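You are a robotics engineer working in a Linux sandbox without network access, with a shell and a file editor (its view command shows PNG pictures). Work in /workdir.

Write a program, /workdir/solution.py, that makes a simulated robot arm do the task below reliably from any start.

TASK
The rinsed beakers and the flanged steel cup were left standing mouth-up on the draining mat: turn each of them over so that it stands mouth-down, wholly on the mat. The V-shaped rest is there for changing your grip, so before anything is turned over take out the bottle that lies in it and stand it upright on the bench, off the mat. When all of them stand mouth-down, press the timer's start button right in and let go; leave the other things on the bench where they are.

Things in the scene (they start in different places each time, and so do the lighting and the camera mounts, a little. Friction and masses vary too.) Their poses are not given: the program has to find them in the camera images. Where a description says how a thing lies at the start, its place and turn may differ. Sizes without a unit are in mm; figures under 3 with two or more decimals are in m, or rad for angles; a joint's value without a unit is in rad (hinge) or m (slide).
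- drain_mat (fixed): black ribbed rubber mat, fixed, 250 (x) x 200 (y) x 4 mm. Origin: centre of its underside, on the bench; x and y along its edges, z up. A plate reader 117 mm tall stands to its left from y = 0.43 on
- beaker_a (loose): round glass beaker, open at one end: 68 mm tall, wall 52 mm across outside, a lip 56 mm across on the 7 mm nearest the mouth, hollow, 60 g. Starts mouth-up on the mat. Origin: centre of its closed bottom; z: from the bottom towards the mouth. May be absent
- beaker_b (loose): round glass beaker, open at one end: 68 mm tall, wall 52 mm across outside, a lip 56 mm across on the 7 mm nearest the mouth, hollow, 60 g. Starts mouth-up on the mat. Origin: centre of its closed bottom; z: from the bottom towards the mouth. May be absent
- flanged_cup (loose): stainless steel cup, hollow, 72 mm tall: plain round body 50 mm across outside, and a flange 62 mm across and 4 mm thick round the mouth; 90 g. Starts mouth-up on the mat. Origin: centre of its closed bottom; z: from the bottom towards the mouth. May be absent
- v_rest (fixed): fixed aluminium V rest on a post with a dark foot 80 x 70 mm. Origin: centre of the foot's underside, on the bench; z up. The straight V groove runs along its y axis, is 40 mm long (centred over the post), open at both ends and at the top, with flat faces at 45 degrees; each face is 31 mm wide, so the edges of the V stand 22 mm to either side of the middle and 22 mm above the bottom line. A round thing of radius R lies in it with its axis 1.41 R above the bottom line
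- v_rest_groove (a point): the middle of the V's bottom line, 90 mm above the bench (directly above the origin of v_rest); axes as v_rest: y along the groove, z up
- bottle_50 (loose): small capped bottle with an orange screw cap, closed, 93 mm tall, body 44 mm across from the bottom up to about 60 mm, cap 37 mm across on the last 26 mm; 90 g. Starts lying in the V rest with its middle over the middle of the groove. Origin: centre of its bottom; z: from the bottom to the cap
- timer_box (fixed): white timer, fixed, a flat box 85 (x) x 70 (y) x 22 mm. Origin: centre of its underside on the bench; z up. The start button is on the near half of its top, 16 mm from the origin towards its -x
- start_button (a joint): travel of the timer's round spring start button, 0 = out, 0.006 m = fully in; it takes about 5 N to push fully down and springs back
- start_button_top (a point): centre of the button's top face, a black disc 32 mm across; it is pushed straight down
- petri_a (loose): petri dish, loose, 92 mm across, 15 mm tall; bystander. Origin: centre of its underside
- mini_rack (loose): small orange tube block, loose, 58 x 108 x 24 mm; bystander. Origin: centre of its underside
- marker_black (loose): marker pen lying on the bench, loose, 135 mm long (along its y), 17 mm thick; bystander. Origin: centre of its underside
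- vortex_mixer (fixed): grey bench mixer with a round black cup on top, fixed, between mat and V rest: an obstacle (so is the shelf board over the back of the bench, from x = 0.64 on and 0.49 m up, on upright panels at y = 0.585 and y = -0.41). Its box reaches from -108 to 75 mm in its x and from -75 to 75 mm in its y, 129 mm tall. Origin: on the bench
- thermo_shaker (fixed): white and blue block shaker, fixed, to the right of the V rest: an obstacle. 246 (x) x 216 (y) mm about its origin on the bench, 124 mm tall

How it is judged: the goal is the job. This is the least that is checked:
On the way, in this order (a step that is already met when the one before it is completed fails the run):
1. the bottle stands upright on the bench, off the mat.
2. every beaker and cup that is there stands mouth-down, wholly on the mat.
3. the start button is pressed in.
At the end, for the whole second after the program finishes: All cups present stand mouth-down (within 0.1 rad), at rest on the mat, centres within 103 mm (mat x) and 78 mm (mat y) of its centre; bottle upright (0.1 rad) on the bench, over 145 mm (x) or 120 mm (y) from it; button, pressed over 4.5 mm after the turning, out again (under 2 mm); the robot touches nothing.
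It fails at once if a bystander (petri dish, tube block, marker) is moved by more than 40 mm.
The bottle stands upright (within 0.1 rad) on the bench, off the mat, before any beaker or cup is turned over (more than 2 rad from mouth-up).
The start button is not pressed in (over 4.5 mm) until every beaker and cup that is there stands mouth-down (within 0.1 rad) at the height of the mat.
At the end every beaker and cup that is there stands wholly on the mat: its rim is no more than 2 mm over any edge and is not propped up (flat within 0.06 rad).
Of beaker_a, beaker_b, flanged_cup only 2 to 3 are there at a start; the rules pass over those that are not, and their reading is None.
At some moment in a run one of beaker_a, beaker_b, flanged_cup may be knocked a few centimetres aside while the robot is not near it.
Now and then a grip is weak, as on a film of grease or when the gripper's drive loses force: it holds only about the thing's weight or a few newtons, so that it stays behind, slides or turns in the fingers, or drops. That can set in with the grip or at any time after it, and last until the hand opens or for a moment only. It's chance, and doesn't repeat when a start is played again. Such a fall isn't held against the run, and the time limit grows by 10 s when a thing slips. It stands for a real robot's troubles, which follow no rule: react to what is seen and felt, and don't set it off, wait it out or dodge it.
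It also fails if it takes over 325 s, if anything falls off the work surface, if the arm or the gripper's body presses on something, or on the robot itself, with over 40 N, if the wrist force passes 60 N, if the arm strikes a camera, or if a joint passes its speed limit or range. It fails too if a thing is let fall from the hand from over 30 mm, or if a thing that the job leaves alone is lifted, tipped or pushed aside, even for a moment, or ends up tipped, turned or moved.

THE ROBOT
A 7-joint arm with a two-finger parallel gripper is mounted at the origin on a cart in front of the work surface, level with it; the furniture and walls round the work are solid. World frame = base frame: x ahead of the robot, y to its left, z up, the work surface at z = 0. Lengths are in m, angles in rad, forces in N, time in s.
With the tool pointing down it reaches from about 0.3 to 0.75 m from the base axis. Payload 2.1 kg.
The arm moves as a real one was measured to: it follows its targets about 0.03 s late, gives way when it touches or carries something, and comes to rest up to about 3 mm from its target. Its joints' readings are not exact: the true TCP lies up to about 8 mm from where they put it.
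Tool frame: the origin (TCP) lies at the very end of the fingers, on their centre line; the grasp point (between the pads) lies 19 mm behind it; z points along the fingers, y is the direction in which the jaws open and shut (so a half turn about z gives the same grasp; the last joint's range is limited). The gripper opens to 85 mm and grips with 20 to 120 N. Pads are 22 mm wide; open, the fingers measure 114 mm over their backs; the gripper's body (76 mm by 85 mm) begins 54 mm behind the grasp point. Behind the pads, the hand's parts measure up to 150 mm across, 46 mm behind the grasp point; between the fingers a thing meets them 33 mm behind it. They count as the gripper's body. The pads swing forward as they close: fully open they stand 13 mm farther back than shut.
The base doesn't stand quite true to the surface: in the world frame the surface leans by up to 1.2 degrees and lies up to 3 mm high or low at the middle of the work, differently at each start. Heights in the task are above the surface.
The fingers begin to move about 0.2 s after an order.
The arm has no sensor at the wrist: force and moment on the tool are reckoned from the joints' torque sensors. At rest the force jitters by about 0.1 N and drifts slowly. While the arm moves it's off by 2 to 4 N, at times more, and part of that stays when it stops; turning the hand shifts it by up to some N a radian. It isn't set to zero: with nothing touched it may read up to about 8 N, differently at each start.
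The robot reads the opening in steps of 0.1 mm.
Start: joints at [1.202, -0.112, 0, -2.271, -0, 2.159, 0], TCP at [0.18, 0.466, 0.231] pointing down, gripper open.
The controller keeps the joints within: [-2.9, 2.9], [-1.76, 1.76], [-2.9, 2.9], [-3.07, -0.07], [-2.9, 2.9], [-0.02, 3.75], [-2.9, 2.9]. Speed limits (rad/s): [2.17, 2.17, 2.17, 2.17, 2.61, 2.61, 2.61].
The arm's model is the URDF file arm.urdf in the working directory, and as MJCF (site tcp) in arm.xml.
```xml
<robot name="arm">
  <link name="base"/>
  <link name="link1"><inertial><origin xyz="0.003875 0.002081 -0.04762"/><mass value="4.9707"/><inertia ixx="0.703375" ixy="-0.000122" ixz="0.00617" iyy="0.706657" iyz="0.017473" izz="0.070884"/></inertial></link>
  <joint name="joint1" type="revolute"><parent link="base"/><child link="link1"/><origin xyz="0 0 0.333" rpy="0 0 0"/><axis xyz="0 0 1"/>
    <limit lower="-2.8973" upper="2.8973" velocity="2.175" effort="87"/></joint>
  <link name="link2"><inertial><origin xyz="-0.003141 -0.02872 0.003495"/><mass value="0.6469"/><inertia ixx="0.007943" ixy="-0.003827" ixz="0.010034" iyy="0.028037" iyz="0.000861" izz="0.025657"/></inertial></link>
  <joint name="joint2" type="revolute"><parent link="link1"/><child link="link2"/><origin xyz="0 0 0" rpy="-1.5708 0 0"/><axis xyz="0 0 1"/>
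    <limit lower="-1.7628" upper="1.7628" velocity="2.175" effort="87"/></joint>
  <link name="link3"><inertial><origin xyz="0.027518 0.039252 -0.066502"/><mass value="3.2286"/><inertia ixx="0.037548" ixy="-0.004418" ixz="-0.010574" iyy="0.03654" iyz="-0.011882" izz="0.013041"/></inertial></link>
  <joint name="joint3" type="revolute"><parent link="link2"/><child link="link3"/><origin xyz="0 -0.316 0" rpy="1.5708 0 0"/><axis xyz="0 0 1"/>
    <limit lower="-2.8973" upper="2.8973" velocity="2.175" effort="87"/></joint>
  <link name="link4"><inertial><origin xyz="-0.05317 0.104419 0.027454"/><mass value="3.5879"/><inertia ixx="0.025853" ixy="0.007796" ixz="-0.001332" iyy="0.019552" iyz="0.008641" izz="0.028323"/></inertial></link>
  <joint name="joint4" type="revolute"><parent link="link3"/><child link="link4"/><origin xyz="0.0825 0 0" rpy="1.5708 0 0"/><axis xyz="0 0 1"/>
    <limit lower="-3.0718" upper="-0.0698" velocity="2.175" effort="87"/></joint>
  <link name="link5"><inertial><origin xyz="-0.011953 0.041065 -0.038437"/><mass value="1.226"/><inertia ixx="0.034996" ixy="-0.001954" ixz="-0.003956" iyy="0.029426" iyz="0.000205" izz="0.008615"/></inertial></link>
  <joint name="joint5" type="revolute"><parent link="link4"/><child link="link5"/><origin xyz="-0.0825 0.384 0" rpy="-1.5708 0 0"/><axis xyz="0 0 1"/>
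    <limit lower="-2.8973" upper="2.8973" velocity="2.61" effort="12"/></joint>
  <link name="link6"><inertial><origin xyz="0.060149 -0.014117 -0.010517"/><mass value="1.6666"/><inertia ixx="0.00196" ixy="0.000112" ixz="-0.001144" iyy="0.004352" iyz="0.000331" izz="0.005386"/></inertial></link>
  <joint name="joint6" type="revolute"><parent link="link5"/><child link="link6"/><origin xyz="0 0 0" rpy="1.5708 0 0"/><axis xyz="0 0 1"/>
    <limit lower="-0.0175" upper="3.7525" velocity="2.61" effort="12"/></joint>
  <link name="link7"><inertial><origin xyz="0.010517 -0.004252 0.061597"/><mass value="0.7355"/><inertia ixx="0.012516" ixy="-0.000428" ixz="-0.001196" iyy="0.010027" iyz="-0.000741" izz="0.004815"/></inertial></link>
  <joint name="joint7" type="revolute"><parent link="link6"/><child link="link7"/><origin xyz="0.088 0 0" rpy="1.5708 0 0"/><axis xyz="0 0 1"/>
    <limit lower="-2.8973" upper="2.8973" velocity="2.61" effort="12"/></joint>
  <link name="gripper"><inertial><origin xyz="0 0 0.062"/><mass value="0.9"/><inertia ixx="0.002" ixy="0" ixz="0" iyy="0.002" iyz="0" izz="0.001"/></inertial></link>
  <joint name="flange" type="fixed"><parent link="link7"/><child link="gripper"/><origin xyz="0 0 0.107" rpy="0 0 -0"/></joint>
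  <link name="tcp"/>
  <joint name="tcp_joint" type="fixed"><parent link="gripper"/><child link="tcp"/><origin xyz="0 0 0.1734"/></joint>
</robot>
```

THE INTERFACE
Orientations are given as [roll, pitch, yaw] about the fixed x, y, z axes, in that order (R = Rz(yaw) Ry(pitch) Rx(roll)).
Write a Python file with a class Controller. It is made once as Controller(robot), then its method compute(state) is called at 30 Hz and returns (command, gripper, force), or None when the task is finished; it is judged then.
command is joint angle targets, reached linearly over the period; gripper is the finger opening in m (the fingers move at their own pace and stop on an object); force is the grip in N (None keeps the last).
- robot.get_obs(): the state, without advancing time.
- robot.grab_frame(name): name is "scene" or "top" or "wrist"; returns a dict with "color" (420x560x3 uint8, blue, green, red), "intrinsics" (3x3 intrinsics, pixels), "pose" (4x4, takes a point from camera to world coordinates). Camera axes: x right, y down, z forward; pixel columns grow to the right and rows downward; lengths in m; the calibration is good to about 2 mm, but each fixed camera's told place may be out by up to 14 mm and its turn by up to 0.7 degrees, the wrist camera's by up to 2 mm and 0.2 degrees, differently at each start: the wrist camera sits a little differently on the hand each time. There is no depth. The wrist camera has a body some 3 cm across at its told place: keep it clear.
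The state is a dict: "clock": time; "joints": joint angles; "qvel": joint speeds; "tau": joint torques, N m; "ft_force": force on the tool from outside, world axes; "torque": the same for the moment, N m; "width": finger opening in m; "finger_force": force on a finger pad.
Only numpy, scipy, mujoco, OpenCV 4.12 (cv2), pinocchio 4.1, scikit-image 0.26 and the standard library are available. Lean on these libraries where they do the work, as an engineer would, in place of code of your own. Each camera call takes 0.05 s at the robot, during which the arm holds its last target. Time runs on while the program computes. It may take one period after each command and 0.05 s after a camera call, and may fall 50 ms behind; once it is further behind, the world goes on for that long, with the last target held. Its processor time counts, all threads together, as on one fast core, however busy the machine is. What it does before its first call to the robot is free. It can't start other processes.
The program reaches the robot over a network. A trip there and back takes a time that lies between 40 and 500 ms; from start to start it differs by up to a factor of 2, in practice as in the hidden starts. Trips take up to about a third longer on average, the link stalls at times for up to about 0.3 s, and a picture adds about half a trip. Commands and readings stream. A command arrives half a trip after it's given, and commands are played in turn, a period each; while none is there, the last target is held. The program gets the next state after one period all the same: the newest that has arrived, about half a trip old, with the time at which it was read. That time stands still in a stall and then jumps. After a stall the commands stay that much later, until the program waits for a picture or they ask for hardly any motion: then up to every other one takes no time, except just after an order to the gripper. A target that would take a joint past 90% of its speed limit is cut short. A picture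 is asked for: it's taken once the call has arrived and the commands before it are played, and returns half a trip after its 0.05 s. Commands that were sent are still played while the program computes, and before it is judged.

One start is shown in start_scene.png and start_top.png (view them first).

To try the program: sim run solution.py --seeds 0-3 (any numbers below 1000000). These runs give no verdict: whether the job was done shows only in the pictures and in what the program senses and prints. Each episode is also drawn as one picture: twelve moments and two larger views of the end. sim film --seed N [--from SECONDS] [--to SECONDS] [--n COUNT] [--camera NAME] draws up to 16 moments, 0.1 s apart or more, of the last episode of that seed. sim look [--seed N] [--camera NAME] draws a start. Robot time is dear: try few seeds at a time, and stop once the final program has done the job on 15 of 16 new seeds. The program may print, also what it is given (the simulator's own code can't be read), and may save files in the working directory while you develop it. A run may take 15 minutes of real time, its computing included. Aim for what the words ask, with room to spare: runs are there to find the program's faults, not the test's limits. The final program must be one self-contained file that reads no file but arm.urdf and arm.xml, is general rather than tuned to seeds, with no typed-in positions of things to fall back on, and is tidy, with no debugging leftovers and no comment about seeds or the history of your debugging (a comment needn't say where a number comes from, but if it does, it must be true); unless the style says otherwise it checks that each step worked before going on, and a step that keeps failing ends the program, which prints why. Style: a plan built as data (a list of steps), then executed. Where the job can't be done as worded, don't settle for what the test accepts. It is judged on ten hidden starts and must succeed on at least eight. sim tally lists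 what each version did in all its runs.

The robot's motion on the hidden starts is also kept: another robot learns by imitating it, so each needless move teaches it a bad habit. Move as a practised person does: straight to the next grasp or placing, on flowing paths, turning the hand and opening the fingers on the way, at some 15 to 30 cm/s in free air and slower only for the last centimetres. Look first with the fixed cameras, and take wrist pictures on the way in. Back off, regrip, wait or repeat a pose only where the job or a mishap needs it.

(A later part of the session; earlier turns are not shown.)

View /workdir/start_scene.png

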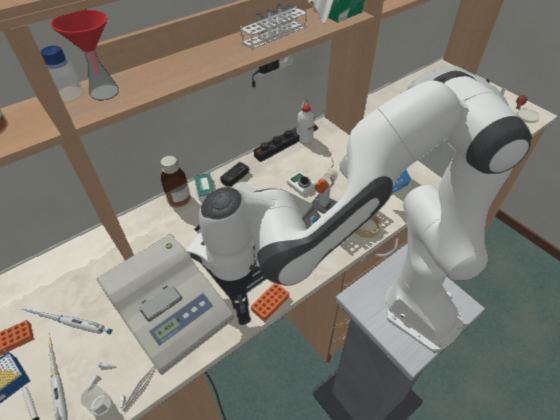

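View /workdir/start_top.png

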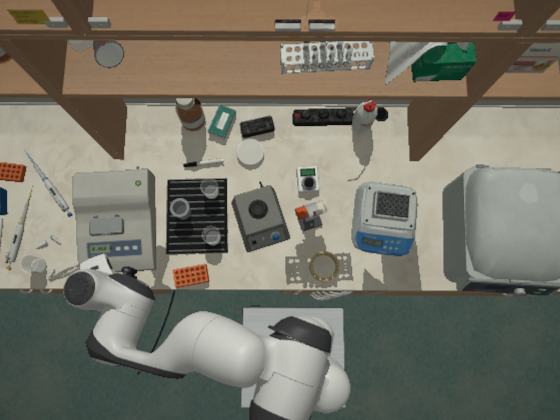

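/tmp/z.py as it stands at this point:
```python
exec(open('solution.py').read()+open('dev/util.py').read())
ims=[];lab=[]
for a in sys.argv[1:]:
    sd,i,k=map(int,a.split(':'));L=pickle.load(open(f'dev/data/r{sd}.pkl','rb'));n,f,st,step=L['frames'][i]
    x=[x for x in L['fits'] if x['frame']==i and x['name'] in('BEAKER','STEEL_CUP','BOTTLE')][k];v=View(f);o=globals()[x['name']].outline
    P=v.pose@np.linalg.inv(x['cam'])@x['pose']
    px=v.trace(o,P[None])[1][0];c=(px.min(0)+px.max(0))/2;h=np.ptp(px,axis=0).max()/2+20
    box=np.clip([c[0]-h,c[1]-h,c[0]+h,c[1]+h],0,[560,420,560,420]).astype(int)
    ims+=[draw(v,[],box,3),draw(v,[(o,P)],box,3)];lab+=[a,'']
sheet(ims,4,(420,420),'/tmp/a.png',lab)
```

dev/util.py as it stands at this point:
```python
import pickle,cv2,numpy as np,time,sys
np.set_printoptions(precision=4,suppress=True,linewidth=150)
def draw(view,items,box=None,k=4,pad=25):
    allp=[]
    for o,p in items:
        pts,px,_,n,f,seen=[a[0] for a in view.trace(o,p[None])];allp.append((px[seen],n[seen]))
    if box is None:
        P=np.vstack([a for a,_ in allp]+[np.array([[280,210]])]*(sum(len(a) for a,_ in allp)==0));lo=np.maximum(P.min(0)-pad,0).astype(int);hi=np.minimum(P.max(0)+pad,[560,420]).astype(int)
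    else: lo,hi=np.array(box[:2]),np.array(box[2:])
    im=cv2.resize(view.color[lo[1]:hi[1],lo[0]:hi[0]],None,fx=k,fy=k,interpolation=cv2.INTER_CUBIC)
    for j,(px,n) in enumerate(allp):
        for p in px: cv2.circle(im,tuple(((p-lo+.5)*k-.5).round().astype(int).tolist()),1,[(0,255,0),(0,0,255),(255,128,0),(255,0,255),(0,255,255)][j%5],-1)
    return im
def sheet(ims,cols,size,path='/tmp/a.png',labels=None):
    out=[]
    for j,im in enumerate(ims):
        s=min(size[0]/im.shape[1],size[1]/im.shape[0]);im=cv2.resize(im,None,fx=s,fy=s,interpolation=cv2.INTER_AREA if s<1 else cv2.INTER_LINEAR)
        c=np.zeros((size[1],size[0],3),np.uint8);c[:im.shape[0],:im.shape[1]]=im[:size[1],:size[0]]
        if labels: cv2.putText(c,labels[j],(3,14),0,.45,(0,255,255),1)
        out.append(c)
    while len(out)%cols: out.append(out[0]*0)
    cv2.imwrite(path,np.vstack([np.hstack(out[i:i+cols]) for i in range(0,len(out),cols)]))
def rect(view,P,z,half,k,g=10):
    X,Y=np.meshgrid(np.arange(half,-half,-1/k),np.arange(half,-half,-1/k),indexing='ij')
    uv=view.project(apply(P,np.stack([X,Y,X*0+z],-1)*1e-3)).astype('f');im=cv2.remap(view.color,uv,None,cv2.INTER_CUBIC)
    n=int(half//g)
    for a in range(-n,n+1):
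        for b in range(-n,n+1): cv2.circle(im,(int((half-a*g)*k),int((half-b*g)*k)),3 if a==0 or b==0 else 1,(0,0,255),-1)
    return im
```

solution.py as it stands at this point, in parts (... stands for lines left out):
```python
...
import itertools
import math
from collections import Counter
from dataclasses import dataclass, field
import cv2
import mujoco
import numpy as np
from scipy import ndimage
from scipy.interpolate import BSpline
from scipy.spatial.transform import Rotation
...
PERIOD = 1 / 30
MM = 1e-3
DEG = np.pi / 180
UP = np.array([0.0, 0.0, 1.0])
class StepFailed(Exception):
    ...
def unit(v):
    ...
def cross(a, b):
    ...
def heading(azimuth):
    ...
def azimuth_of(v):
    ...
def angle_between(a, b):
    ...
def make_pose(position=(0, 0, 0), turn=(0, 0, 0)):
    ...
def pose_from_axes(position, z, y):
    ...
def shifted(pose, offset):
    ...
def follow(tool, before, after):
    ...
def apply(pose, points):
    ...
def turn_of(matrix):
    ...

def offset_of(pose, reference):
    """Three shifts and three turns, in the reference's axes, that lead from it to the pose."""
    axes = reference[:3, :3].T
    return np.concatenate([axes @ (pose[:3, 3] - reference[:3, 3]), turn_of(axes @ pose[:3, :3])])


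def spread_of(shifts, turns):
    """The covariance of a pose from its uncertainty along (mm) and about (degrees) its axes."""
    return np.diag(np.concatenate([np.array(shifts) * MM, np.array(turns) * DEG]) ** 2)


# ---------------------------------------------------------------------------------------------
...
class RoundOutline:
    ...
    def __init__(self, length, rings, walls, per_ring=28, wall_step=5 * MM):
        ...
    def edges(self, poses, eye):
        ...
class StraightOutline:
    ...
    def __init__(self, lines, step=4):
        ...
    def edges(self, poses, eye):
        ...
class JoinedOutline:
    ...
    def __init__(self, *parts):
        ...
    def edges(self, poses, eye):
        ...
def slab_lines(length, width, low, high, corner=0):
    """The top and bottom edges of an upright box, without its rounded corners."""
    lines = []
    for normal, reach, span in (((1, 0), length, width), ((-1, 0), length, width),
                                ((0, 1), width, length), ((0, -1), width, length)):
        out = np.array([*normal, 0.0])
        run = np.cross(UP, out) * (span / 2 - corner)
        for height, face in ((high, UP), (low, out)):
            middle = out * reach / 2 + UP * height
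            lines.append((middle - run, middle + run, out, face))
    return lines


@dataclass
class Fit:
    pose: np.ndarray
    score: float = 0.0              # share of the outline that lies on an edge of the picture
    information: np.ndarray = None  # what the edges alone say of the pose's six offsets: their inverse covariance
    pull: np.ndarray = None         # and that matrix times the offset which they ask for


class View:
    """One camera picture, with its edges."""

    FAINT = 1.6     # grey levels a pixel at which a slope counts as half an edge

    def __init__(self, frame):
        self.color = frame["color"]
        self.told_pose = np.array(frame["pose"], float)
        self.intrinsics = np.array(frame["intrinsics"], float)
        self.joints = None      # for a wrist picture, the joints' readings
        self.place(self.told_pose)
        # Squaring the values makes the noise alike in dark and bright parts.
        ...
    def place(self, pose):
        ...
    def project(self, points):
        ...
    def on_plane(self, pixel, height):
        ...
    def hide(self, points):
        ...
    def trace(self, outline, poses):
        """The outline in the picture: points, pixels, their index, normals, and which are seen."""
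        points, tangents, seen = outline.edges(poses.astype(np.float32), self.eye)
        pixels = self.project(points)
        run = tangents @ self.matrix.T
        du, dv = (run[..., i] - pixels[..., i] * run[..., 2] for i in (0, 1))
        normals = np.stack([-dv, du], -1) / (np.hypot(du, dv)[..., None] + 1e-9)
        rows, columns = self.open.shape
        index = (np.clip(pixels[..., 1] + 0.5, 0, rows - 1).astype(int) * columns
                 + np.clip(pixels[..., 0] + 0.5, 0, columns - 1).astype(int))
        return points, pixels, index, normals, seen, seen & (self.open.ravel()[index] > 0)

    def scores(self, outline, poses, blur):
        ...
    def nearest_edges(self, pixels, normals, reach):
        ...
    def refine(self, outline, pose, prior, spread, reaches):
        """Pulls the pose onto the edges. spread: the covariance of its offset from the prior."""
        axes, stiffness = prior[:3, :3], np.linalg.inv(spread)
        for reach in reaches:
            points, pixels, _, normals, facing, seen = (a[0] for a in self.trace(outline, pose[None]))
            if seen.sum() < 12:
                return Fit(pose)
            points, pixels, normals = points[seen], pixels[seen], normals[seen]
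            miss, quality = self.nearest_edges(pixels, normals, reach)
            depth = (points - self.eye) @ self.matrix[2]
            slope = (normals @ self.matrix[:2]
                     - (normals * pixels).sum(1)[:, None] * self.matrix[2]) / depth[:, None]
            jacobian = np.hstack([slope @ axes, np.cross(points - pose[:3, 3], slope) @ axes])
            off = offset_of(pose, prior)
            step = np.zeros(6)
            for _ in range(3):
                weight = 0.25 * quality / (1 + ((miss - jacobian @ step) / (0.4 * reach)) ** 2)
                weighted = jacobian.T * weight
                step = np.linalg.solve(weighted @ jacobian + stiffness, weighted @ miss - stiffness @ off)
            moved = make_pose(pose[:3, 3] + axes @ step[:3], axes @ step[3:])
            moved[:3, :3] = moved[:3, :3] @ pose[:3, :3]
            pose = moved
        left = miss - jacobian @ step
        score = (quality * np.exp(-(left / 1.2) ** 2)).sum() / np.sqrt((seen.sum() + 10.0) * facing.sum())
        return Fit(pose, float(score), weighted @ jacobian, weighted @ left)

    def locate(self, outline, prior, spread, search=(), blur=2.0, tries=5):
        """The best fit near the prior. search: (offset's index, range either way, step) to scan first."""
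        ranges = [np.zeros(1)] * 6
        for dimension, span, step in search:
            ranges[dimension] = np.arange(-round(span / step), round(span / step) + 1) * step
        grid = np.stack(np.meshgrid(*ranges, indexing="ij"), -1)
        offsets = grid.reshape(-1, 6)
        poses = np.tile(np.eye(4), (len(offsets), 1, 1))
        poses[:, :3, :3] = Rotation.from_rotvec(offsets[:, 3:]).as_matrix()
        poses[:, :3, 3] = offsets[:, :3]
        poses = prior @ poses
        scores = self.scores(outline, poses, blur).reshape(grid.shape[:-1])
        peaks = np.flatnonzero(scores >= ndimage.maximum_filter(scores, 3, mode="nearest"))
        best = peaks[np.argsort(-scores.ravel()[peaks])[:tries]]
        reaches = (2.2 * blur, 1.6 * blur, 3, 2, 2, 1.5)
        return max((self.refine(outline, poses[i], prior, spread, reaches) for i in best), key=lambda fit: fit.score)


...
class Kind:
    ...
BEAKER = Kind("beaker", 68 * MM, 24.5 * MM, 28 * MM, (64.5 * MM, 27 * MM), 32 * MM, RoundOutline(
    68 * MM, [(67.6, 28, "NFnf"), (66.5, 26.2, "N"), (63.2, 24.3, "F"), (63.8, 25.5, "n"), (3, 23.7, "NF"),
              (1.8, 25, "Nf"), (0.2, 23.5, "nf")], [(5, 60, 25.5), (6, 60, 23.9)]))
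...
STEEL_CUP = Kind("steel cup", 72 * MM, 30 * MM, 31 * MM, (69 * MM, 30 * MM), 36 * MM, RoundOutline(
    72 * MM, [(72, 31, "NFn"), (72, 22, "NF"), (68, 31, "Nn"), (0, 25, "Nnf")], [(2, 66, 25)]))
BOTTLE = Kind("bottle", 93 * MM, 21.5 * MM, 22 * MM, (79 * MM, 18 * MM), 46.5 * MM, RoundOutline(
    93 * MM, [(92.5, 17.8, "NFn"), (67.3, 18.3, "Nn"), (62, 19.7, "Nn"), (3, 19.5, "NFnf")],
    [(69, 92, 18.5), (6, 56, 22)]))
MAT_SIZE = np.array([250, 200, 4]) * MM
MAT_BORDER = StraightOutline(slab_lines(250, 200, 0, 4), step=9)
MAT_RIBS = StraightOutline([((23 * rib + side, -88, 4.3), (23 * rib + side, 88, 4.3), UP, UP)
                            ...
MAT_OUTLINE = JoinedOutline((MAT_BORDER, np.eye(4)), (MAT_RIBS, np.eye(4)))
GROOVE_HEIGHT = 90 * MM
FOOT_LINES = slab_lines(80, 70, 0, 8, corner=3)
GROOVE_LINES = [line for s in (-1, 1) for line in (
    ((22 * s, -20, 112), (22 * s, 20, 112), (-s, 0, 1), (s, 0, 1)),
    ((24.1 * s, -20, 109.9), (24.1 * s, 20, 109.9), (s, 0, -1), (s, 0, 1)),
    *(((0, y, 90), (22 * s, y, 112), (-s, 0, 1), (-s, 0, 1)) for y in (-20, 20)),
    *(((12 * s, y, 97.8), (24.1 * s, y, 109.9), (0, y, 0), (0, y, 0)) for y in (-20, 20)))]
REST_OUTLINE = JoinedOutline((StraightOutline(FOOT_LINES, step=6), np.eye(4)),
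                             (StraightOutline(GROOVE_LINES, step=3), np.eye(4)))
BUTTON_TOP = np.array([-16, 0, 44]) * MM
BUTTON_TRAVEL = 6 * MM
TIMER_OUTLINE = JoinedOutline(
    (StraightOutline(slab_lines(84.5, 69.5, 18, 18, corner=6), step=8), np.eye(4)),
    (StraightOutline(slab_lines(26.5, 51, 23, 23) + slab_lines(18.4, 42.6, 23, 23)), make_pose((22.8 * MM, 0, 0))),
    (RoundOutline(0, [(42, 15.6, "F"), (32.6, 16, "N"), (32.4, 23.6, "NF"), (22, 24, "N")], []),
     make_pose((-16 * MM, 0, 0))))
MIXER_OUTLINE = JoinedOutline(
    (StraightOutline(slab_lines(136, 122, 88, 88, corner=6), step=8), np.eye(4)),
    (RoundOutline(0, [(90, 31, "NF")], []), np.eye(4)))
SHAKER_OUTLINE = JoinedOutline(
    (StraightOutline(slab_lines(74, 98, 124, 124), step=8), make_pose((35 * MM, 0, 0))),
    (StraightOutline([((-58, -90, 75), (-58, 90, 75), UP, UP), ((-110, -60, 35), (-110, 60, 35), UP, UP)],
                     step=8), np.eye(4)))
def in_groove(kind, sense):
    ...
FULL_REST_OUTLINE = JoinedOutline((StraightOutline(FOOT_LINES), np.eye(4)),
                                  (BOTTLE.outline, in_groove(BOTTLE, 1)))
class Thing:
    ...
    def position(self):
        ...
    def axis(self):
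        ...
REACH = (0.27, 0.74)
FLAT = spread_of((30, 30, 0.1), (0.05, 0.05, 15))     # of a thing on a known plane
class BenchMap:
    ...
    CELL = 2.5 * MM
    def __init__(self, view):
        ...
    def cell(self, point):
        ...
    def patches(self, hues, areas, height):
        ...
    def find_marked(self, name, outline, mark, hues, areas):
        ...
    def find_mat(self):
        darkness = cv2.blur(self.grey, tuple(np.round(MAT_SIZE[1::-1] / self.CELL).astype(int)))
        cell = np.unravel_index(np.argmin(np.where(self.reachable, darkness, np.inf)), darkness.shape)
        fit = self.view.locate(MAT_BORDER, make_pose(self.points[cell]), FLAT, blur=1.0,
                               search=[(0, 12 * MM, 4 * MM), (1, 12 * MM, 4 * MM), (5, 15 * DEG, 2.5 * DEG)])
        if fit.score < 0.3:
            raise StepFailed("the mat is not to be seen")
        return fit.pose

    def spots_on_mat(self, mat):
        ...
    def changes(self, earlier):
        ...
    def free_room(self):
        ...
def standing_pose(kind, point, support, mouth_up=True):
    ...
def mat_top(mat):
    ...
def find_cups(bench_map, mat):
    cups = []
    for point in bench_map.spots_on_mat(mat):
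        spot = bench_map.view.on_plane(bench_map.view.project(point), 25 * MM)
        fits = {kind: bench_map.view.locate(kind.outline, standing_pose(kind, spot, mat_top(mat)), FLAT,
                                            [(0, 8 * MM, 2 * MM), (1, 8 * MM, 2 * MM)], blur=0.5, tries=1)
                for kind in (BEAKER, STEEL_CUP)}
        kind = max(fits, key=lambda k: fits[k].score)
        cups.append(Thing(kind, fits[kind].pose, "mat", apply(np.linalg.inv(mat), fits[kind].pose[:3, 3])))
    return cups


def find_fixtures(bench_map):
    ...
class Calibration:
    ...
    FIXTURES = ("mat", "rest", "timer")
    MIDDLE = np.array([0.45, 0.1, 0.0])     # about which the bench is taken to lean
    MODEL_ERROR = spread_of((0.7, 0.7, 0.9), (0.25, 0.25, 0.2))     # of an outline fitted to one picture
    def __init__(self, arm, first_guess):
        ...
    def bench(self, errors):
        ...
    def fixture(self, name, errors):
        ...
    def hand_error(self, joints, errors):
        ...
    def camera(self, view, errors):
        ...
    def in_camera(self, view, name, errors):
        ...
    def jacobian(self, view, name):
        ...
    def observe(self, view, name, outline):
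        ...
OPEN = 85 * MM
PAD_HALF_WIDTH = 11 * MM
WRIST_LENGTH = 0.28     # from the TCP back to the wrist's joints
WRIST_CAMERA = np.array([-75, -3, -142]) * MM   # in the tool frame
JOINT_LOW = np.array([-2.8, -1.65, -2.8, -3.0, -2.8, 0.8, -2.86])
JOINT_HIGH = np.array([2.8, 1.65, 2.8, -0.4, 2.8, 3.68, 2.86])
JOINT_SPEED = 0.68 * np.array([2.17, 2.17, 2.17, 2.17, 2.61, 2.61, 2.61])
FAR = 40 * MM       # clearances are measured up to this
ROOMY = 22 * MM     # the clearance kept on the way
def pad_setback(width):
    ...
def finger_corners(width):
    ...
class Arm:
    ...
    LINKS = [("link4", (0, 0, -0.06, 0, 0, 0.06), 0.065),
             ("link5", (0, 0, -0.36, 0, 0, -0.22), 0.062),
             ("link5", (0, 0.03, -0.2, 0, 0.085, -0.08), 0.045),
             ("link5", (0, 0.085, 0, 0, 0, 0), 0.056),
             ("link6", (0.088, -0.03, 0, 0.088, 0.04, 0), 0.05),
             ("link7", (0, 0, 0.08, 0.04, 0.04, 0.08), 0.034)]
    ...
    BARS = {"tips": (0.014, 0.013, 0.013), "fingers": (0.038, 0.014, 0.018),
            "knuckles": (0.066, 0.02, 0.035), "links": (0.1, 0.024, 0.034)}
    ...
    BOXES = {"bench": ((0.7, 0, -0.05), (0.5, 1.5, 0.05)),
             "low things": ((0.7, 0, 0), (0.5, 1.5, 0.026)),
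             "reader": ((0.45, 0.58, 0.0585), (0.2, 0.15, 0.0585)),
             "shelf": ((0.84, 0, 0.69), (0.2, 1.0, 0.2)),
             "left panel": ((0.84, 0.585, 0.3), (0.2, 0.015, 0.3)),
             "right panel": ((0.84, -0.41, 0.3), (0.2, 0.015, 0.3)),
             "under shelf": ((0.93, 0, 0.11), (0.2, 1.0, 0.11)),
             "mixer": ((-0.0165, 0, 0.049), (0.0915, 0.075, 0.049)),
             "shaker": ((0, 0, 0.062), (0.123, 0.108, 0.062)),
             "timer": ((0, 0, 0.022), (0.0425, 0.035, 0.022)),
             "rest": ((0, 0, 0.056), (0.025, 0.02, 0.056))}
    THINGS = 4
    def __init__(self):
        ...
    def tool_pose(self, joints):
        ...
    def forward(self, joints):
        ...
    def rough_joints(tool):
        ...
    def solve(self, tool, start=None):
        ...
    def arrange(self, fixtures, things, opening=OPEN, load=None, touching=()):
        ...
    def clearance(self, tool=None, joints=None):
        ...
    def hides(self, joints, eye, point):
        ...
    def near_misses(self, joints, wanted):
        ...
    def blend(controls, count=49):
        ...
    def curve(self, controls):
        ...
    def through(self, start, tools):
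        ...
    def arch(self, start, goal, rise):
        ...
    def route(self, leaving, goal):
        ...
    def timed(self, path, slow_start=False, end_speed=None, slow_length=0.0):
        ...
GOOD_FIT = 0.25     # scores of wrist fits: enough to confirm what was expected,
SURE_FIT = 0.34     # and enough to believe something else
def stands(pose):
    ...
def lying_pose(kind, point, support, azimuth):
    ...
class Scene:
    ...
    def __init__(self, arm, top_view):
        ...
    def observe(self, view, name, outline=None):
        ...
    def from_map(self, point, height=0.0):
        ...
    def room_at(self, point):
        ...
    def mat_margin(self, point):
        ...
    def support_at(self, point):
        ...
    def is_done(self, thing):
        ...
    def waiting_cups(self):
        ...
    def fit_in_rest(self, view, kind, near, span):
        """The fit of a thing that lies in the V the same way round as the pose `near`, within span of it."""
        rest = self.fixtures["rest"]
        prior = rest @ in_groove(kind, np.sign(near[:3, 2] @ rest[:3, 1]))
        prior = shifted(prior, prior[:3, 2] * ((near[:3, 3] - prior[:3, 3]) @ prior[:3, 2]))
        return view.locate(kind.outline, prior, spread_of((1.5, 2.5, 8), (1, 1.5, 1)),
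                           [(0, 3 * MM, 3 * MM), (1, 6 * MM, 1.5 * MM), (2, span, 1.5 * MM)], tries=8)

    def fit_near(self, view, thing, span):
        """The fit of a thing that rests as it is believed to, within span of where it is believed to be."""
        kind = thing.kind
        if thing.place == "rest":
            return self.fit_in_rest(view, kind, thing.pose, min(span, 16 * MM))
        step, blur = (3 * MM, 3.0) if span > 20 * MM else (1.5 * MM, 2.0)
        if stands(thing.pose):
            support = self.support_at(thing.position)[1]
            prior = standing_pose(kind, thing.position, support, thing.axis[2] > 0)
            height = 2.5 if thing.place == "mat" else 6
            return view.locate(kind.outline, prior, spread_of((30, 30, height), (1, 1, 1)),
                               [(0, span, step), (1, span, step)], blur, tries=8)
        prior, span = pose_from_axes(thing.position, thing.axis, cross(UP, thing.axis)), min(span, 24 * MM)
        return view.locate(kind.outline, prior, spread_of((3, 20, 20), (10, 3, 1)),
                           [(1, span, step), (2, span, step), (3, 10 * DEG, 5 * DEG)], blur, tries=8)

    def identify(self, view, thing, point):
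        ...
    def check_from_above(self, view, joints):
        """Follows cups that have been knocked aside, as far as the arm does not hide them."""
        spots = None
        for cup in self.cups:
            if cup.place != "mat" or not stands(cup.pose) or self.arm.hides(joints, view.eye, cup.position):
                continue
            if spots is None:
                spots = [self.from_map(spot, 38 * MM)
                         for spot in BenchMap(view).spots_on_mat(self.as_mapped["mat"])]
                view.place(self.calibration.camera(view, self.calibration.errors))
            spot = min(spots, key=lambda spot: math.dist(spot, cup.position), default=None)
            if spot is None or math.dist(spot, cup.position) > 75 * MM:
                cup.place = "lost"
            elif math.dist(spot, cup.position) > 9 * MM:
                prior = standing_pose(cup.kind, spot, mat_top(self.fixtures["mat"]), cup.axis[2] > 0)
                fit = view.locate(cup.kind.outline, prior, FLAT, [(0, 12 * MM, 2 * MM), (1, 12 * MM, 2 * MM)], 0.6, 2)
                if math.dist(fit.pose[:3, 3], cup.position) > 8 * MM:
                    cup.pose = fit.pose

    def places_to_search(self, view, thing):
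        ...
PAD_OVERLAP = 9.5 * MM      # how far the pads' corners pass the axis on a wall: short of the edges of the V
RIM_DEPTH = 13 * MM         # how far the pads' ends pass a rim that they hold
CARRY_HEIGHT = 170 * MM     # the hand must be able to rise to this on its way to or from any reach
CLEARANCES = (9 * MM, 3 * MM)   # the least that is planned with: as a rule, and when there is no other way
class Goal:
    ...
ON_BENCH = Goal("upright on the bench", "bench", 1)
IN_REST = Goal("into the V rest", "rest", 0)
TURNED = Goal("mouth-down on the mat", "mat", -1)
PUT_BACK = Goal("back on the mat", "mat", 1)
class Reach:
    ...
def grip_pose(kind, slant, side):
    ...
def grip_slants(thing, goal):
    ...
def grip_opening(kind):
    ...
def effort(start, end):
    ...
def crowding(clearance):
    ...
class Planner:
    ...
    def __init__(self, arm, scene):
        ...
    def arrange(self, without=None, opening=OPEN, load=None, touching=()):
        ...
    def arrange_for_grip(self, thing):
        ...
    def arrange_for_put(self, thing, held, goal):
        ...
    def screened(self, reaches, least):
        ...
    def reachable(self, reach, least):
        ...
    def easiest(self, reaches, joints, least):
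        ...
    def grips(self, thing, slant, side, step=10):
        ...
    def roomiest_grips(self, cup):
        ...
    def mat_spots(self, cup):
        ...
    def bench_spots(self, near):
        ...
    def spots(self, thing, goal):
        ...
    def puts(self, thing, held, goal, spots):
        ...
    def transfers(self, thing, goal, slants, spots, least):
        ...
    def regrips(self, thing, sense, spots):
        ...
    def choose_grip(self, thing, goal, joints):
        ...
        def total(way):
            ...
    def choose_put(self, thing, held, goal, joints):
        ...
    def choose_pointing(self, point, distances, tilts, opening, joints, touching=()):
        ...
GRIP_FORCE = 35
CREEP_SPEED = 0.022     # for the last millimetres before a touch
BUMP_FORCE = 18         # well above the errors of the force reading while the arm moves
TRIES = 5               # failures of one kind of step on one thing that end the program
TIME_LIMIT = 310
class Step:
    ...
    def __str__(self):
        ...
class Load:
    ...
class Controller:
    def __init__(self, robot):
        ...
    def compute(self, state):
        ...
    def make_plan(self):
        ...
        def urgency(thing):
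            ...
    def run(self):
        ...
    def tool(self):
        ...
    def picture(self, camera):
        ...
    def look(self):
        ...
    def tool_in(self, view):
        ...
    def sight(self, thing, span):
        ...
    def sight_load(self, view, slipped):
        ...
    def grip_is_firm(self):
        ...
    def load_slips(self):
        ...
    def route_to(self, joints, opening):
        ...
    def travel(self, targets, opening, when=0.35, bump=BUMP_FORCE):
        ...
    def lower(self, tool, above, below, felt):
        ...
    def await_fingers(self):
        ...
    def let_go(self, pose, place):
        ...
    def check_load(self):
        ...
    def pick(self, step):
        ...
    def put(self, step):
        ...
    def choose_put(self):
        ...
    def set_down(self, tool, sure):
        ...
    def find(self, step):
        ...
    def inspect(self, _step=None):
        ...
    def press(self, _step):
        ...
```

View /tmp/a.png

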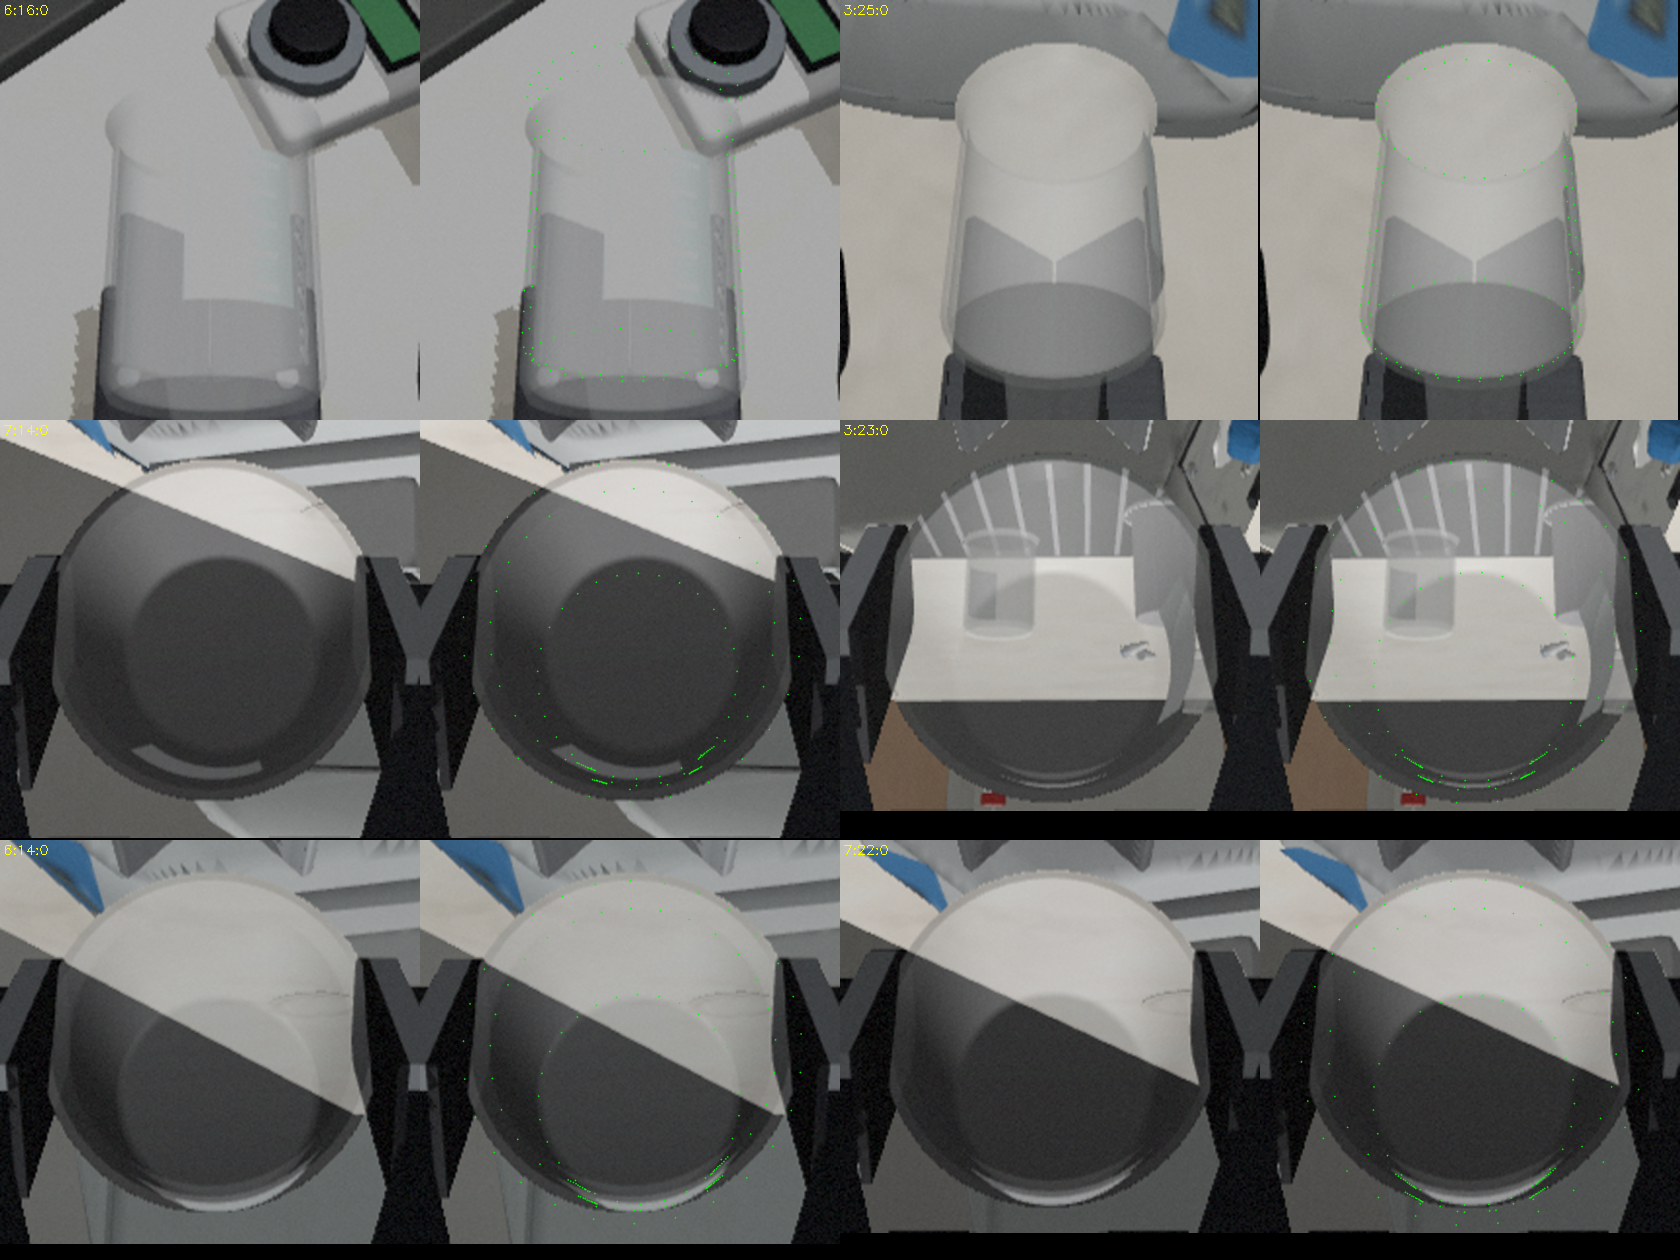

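```bash
cd /workdir && python3 - <<'P'
import re
p='dev/p2_fit.py';s=open(p).read()
s=s.replace('''        """The outline in the picture: points, pixels, their index, normals, and which are seen."""
        points, tangents, seen = outline.edges(poses.astype(np.float32), self.eye)''','''        """The outline in the picture: points, pixels, their index, normals, and the weights of those that
        face the camera and of those that can also be seen. A foreshortened edge weighs little."""
        points, tangents, facing = outline.edges(poses.astype(np.float32), self.eye)''')
s=s.replace('''        normals = np.stack([-dv, du], -1) / (np.hypot(du, dv)[..., None] + 1e-9)
''','''        length = np.hypot(du, dv) + 1e-9
        normals = np.stack([-dv, du], -1) / length[..., None]
        weights = facing * np.minimum(1, length / np.float32(0.8 * self.intrinsics[0, 0]))
''')
s=s.replace("return points, pixels, index, normals, seen, seen & (self.open.ravel()[index] > 0)","return points, pixels, index, normals, weights, weights * self.open.ravel()[index]")
s=s.replace('''            points, pixels, normals = points[seen], pixels[seen], normals[seen]
            miss, quality = self.nearest_edges(pixels, normals, reach)
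''','''            points, pixels, normals, seen = (a[seen > 0] for a in (points, pixels, normals, seen))
            miss, quality = self.nearest_edges(pixels, normals, reach)
            quality = quality * seen
''')
open(p,'w').write(s)
p='dev/util.py';s=open(p).read()
s=s.replace("allp.append((px[seen],n[seen]))","allp.append((px[seen>0],n[seen>0]))");open(p,'w').write(s)
p='dev/shim.py';s=open(p).read()
s=s.replace("kw=k,","kw=k, args=a, outline=outline if False else None, pinch=None if id(outline) in names else outline.parts[0][1],");open(p,'w').write(s)
P
cat dev/p[1-6]_*.py > solution.py
cat > dev/refit.py <<'P'
exec(open('solution.py').read()+open('dev/util.py').read())
pat=sys.argv[1]
def fmt(fit,prior):
    D=offset_of(fit,prior);return ' '.join(f'{d:3.0f}' for d in D[:3]*1e3)+' /'+' '.join(f'{d:2.0f}' for d in D[3:5]/DEG)
for sd in sys.argv[2:]:
    L=pickle.load(open(f'dev/data/r{sd}.pkl','rb'));done=set()
    for x in L['fits']:
        n,f,st,step=L['frames'][x['frame']]
        if n!='wrist' or pat not in x['name'] or x['frame'] in done: continue
        done.add(x['frame'])
        v=View(f);v.place(x['cam']);v.open=np.unpackbits(x['open']).reshape(420,560);v.direction[v.open==0]=0
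        o=globals()[x['name']];o=getattr(o,'outline',o)
        kw=dict(tries=8);kw.update(x['kw'])
        fit=v.locate(o,x['prior'],x['spread'],x['search'],**kw)
        if np.abs(offset_of(fit.pose,x['pose'])/[.002,.002,.002,.03,.03,9]).max()>1 or fit.score<.36:
          print(sd,f"{x['frame']:2d}",step.split(' (')[0][:8],step.split('(')[-1][:4],f"w{st['width']*1e3:.0f} old {x['score']:.2f}",fmt(x['pose'],x['prior']),f' new {fit.score:.2f}',fmt(fit.pose,x['prior']))
P
python3 dev/refit.py BEAKER 3 4 5 6 7;python3 dev/refit.py STEEL 3 4 5 6 7;python3 dev/refit.py BOTTLE 3 4 5 6 7
```

```text
3 18 pick bea mout w72 old 0.43  -1  -0   8 /-0  1  new 0.56   1   0   4 / 0  0
3 23 put beak into w52 old 0.27  -0   0  -2 / 1 -2  new 0.32  -0   0  -2 / 1 -2
4 10 put beak mout w50 old 0.32   1   0   0 /-0 -0  new 0.35  -2   1  -2 /-0 -1
4 17 put beak mout w49 old 0.34   1   0   2 / 0  3  new 0.39   1   0   2 /-0 -0
5  8 pick bea mout w72 old 0.33  -0  -0   3 /-0  1  new 0.34  -0  -0   3 /-0  1
6 14 put beak into w52 old 0.35   1  -1  -1 /-1 -2  new 0.34   2  -1  -3 /-1 -1
6 16 pick bea mout w72 old 0.33   1   1  10 / 0  0  new 0.35   1   1  10 / 0  0
6 18 put beak mout w50 old 0.17   3  -1  -5 / 1  4  new 0.17   2   0  -5 / 1  3
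6 21 put beak into w51 old 0.43  -5   3  -2 / 5  4  new 0.24   0   1   3 / 3 -1
6 26 put beak mout w72 old 0.32  -2  -0  -2 /-0 -1  new 0.44  -1  -0   0 /-1  1
7 14 put beak into w52 old 0.17   0   0   2 / 0  4  new 0.24   2  -0   1 /-1  1
7 15 put beak into w52 old 0.37  -1   1   0 / 2  2  new 0.21  -1   0  -3 /-1 -3
7 22 put beak into w52 old 0.36  -1   0   2 / 1 -1  new 0.32   1   0  -2 / 1 -0
3  6 put stee into w60 old 0.29   2   0  -5 / 0 -2  new 0.33   2   0  -7 / 1  2
5 20 put stee mout w61 old 0.51   1  -0   1 / 0 -0  new 0.39  -1  -0   2 / 0 -3
6  6 put stee into w60 old 0.39  -2  -1   0 / 0 -2  new 0.50  -1  -1   0 / 0  1
6 10 put stee mout w59 old 0.59   2  -1   1 /-0 -0  new 0.48   2  -1  -0 /-0 -4
6 12 put stee mout w78 old 0.58  -0   1  -0 /-0 -0  new 0.63   2   2  -0 /-0  0
7  7 put stee into w61 old 0.34   3   0  -2 / 0 -3  new 0.28  -1  -0   0 / 0  3
5  3 put bott upri w36 old 0.55  -0  -0  -1 / 1  0  new 0.56   3  -0  -1 / 1  2
7  4 put bott upri w36 old 0.37  -1  -1   2 /-1 -0  new 0.36  -1  -0   1 /-0  0
```

```bash
cd /workdir && cat > dev/heavy.py <<'P'
exec(open('solution.py').read()+open('dev/util.py').read())
rng=np.random.default_rng(0)
def fmt(fit,prior):
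    D=offset_of(fit,prior);return ' '.join(f'{d:3.0f}' for d in D[:3]*1e3)+' /'+' '.join(f'{d:2.0f}' for d in D[3:5]/DEG)
def cases(pat,seeds):
  for sd in seeds:
    L=pickle.load(open(f'dev/data/r{sd}.pkl','rb'));done=set()
    for x in L['fits']:
        n,f,st,step=L['frames'][x['frame']]
        if n!='wrist' or not any(p in x['name'] for p in pat) or x['frame'] in done: continue
        done.add(x['frame'])
        v=View(f);v.place(x['cam']);v.open=np.unpackbits(x['open']).reshape(420,560);v.direction[v.open==0]=0
        o=globals()[x['name']];o=getattr(o,'outline',o)
        yield f"{sd}:{x['frame']:2d} {step.split(' (')[0][:8]} {step.split('(')[-1][:4]} w{st['width']*1e3:.0f}",v,o,x
def heavy(v,o,x):
    S=x['spread'];sig=np.minimum(np.sqrt(np.diag(S))*1.3,[.006,.006,.007,.06,.06,0]);best=None
    centre=x['pose']
    for r in range(3):
        offs=rng.normal(size=(1500,6))*sig*(1,.6,.3)[r]
        P=np.array([centre@make_pose(d[:3],d[3:]) for d in offs]);sc=v.scores(o,P,2)
        for i in np.argsort(-sc)[:25]:
            f=v.refine(o,P[i],x['prior'],S,(4,3,3,2,2,1.5))
            if best is None or f.score>best.score: best=f
        centre=best.pose
    return best
if __name__=='__main__':
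  out={}
  for name,v,o,x in cases(('BEAKER','STEEL','BOTTLE'),sys.argv[1:]):
    h=heavy(v,o,x);out[name]=h
    kw=dict(tries=8);kw.update(x['kw']);t=time.process_time()
    fit=v.locate(o,x['prior'],x['spread'],x['search'],**kw);t=time.process_time()-t
    if h.score-fit.score>.04 or h.score<.4: print(name,f'{t*1e3:3.0f}ms fast {fit.score:.2f}',fmt(fit.pose,x['prior']),f' heavy {h.score:.2f}',fmt(h.pose,x['prior']))
  print(len(out));pickle.dump({k:(h.pose,h.score) for k,h in out.items()},open('dev/data/heavy.pkl','wb'))
P
python3 dev/heavy.py 3 4 5 6 7
```

```text
3: 4 put bott upri w60  10ms fast 0.48  -2   2   3 /-2 -1  heavy 0.57  -1   1   3 /-0 -0
3: 6 put stee into w60  16ms fast 0.33   2   0  -7 / 1  2  heavy 0.52   1   0  -8 / 1  0
3:22 pick bea into w72  48ms fast 0.54  -0  -3  -1 / 1  0  heavy 0.68  -1  -1   1 /-0 -0
3:23 put beak into w52  26ms fast 0.32  -0   0  -2 / 1 -2  heavy 0.33  -1   0  -1 / 1 -2
4: 4 put bott upri w60   7ms fast 0.47  -1   2   1 /-1 -0  heavy 0.54  -1   1   1 / 0  0
4: 8 pick bea mout w72  29ms fast 0.38  -0   0   6 /-0 -0  heavy 0.42   0   0   4 /-0  1
4:10 put beak mout w50  23ms fast 0.35  -2   1  -2 /-0 -1  heavy 0.37  -1   1  -1 /-0 -1
4:11 put beak mout w72  26ms fast 0.38  -4  -2  -1 / 0 -0  heavy 0.39  -4  -2  -1 / 0 -0
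5: 8 pick bea mout w72  27ms fast 0.34  -0  -0   3 /-0  1  heavy 0.35   0  -0   3 /-0  1
5:10 put beak mout w49  20ms fast 0.39  -2   0  -0 /-0  1  heavy 0.39  -2   0  -0 /-0  1
5:20 put stee mout w61  13ms fast 0.39  -1  -0   2 / 0 -3  heavy 0.51   1  -0   1 / 0 -0
6:10 put stee mout w59  13ms fast 0.48   2  -1  -0 /-0 -4  heavy 0.64   2  -1   1 /-0 -0
6:14 put beak into w52  20ms fast 0.34   2  -1  -3 /-1 -1  heavy 0.34   2  -1  -3 /-1 -1
6:16 pick bea mout w72  37ms fast 0.35   1   1  10 / 0  0  heavy 0.45   1   1   1 / 0  1
6:18 put beak mout w50  22ms fast 0.17   2   0  -5 / 1  3  heavy 0.31   0  -0  -8 / 0 -1
6:21 put beak into w51  34ms fast 0.24   0   1   3 / 3 -1  heavy 0.43  -4   3  -2 / 5  4
7: 4 put bott upri w36  14ms fast 0.36  -1  -0   1 /-0  0  heavy 0.47  -1  -1   1 /-1  1
7: 7 put stee into w61  21ms fast 0.28  -1  -0   0 / 0  3  heavy 0.33  -1   0  -0 /-0  3
7:14 put beak into w52  36ms fast 0.24   2  -0   1 /-1  1  heavy 0.26   2  -0   1 /-1  1
7:15 put beak into w52  34ms fast 0.21  -1   0  -3 /-1 -3  heavy 0.23  -0  -1  -1 / 0 -0
7:22 put beak into w52  31ms fast 0.32   1   0  -2 / 1 -0  heavy 0.38   1   1  -3 / 1 -1
7:24 pick bea mout w72  30ms fast 0.43   0   0   1 / 0 -0  heavy 0.50   1   0  -1 / 0  1
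99
```

```bash
cd /workdir && cat > /tmp/v.py <<'P'
__name__='x'
exec(open('dev/heavy.py').read())
H=pickle.load(open('dev/data/heavy.pkl','rb'))
C=list(cases(('BEAKER','STEEL','BOTTLE'),'34567'))
def poses_at(pose,offsets):
    poses=np.tile(np.eye(4),(len(offsets),1,1));poses[:,:3,:3]=Rotation.from_rotvec(offsets[:,3:]).as_matrix();poses[:,:3,3]=offsets[:,:3];return pose@poses
SC=np.random.default_rng(1).normal(size=(600,6))
def thin(v):
    t=v.tensor;m=t[...,2];a=np.arctan2(t[...,1],t[...,0])/2;g=np.indices(m.shape,dtype='f')[::-1].transpose(1,2,0);n=np.stack([np.cos(a),np.sin(a)],-1)
    k=(m>=cv2.remap(m,g+n,None,1))&(m>=cv2.remap(m,g-n,None,1));v.direction=v.direction*k[...,None]*2
def hop(v,o,x,fit,rounds,n,k,blur,sig=(3,3,4,2.5,2.5,1)):
    s=np.minimum(np.sqrt(np.diag(x['spread'])),np.array(sig)*[MM,MM,MM,DEG,DEG,DEG])
    for r in range(rounds):
        P=poses_at(fit.pose,SC[r*n:(r+1)*n]*s*(1,.6)[r]);sc=v.scores(o,P,blur)
        fit=max([fit]+[v.refine(o,P[i],x['prior'],x['spread'],(3,2.5,2,1.5)) for i in np.argsort(-sc)[:k]],key=lambda f:f.score)
    return fit
def run(label,f):
    d=[];t=time.process_time();bad=[]
    for name,v,o,x in C:
        kw=dict(tries=8);kw.update(x['kw']);fit=f(v,o,x,kw);d.append(H[name][1]-fit.score)
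        if d[-1]>.06: bad.append(name[:4])
    print(label,f'{(time.process_time()-t)/len(C)*1e3:.0f}ms mean loss {np.mean(d):.3f}',bad)
loc=lambda v,o,x,kw,**k:v.locate(o,x['prior'],x['spread'],x['search'],**{**kw,**k})
for T in (0,1):
  if T:
    for c in C: thin(c[1])
  run('base',loc)
  run('tries24',lambda *a:loc(*a,tries=24))
  run('hop1',lambda v,o,x,kw:hop(v,o,x,loc(v,o,x,kw),1,400,8,2))
  run('hop2',lambda v,o,x,kw:hop(v,o,x,loc(v,o,x,kw),2,300,6,2))
  run('hop2b',lambda v,o,x,kw:hop(v,o,x,loc(v,o,x,kw),2,300,6,1.3))
P
python3 /tmp/v.py
```

```text
base 32ms mean loss 0.022 ['3: 4', '3: 6', '3:22', '4: 4', '5:20', '6:10', '6:16', '6:18', '6:21', '7: 4', '7:22', '7:24']
tries24 50ms mean loss 0.022 ['3: 4', '3: 6', '3:22', '4: 4', '5:20', '6:10', '6:16', '6:18', '6:21', '7: 4', '7:22', '7:24']
hop1 53ms mean loss 0.004 ['6:21']
hop2 82ms mean loss 0.002 []
hop2b 80ms mean loss 0.001 ['6:21']
base 37ms mean loss 0.019 ['3: 4', '3: 6', '3:22', '4: 4', '4:17', '6:10', '6:18', '6:21', '7: 4', '7:22']
tries24 56ms mean loss 0.019 ['3: 4', '3: 6', '3:22', '4: 4', '4:17', '6:10', '6:18', '6:21', '7: 4', '7:22']
hop1 54ms mean loss 0.004 ['6:21']
hop2 69ms mean loss 0.002 []
hop2b 69ms mean loss 0.001 []
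```

```bash
cd /workdir && python3 - <<'P'
p='dev/p2_fit.py';s=open(p).read()
i=s.index('    def locate(self')
s=s[:i]+'''    def locate(self, outline, prior, spread, search=(), blur=2.0, tries=5, polish=True):
        """The best fit near the prior. search: (offset's index, range either way, step) to scan first."""
        ranges = [np.zeros(1)] * 6
        for dimension, span, step in search:
            ranges[dimension] = np.arange(-round(span / step), round(span / step) + 1) * step
        grid = np.stack(np.meshgrid(*ranges, indexing="ij"), -1)
        poses = poses_around(prior, grid.reshape(-1, 6))
        scores = self.scores(outline, poses, blur).reshape(grid.shape[:-1])
        peaks = np.flatnonzero(scores >= ndimage.maximum_filter(scores, 3, mode="nearest"))
        fits = [self.refine(outline, poses[i], prior, spread, (2.2 * blur, 1.6 * blur, 3, 2, 2, 1.5))
                for i in peaks[np.argsort(-scores.ravel()[peaks])[:tries]]]
        if polish:      # the best so far may have caught on neighbouring edges, so try again all round it
            best = max(fits, key=lambda fit: fit.score)
            poses = poses_around(best.pose, self.SCATTER * np.sqrt(np.minimum(spread, self.NEARBY).diagonal()))
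            fits += [self.refine(outline, poses[i], prior, spread, (3, 2.5, 2, 1.5))
                     for i in np.argsort(-self.scores(outline, poses, 2.0))[:7]]
        return max(fits, key=lambda fit: fit.score)
'''
s=s.replace('''counts as half an edge
''','''counts as half an edge
    NEARBY = spread_of((3, 3, 4), (2.5, 2.5, 1))
    SCATTER = np.random.default_rng(0).normal(size=(384, 6))
''')
open(p,'w').write(s)
p='dev/p1_base.py';s=open(p).read()
s=s.replace('''def spread_of(''','''def poses_around(reference, offsets):
    """The poses at many such offsets from the reference."""
    poses = np.tile(np.eye(4), (len(offsets), 1, 1))
    poses[:, :3, :3], poses[:, :3, 3] = Rotation.from_rotvec(offsets[:, 3:]).as_matrix(), offsets[:, :3]
    return reference @ poses


def spread_of(''')
open(p,'w').write(s)
p='dev/p3_things.py';s=open(p).read()
s=s.replace("FLAT, blur=1.0,\n","FLAT, blur=1.0, polish=False,\n")
s=s.replace("[(0, 8 * MM, 2 * MM), (1, 8 * MM, 2 * MM)], blur=0.5, tries=1)","[(0, 8 * MM, 2 * MM), (1, 8 * MM, 2 * MM)], 0.5, tries=1, polish=False)")
open(p,'w').write(s)
p='dev/p5_plan.py';s=open(p).read()
s=s.replace("[(0, 12 * MM, 2 * MM), (1, 12 * MM, 2 * MM)], 0.6, 2)","[(0, 12 * MM, 2 * MM), (1, 12 * MM, 2 * MM)],\n                                  blur=0.6, tries=2, polish=False)")
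s=s.replace(", tries=8)",")").replace("blur, tries=8)","blur)")
open(p,'w').write(s)
P
cat dev/p[1-6]_*.py > solution.py
cat > /tmp/w.py <<'P'
__name__='x'
exec(open('dev/heavy.py').read())
A=Arm()
for sd in '34567':
  L=pickle.load(open(f'dev/data/r{sd}.pkl','rb'));n,f,st,_=L['frames'][0];c2t=np.linalg.inv(f['pose'])@A.forward(st['joints'])
  for name,v,o,x in cases(('BEAKER','STEEL','BOTTLE'),[sd]):
    if abs(x['spread'][1,1]-1.5e-3**2)>1e-9: continue
    tool=v.pose@c2t;pose=x['prior'];along=(apply(tool,-UP*.012)-pose[:3,3])@pose[:3,2]
    pinch=pose_from_axes(pose[:3,3]+along*pose[:3,2],pose[:3,2],tool[:3,1]);tm=make_pose(-UP*along);outline=JoinedOutline((o,tm));t=time.process_time()
    fit=v.locate(outline,pinch,spread_of((3,1.5,4),(2,2.5,1)),blur=2.5,search=[(0,4*MM,2*MM),(2,8*MM,2*MM),(3,4*DEG,4*DEG),(4,4*DEG,2*DEG)]);t1=time.process_time()
    wide=v.locate(outline,pinch,spread_of((10,2,10),(15,60,30)),tries=25,blur=5.0,search=[(0,15*MM,5*MM),(2,15*MM,5*MM),(3,14*DEG,7*DEG),(4,105*DEG,7*DEG)]);t2=time.process_time()
    far=angle_between(wide.pose[:3,2],fit.pose[:3,2])>8*DEG or math.dist(wide.pose[:3,3],fit.pose[:3,3])>.006
    if far or fit.score<.38: print(name,f'{t1-t:.2f} {fit.score:.2f}',fmt(fit.pose,pinch),f'  {t2-t1:.2f} {wide.score:.2f}',fmt(wide.pose,pinch),'FAR'*int(far))
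P
python3 /tmp/w.py
```

```text
3:23 put beak into w52 0.09 0.33  -1   0  -2 / 1 -2   0.45 0.26  -1  -0  11 /-2 -2 FAR
4:10 put beak mout w50 0.10 0.35   1   0   0 /-0 -0   0.47 0.37  -1   1  -1 /-0 -1 
5:20 put stee mout w61 0.06 0.52   1  -0   1 / 0 -0   0.34 0.41 -20   1  -8 /-1 -54 FAR
6:14 put beak into w52 0.05 0.36   1  -0  -3 /-1 -1   0.25 0.35   2  -0  -4 /-1 -1 
6:18 put beak mout w50 0.06 0.32   0  -0  -8 / 0 -1   0.36 0.33  -1  -1  -9 / 0  1 
7: 3 put bott upri w36 0.04 0.46   1  -0  -1 / 0 -3   0.18 0.39  -4  -0  10 / 1 -7 FAR
7: 7 put stee into w61 0.04 0.32   1   0   0 /-0  3   0.17 0.32   1  -0   1 /-5  3 
7:14 put beak into w52 0.05 0.27   2   0  -3 /-1 -0   0.24 0.26   3   0   5 / 0 -21 FAR
7:15 put beak into w52 0.04 0.23  -2  -0  -5 / 0 -2   0.23 0.25  -2  -1  -5 /-4 -2
```

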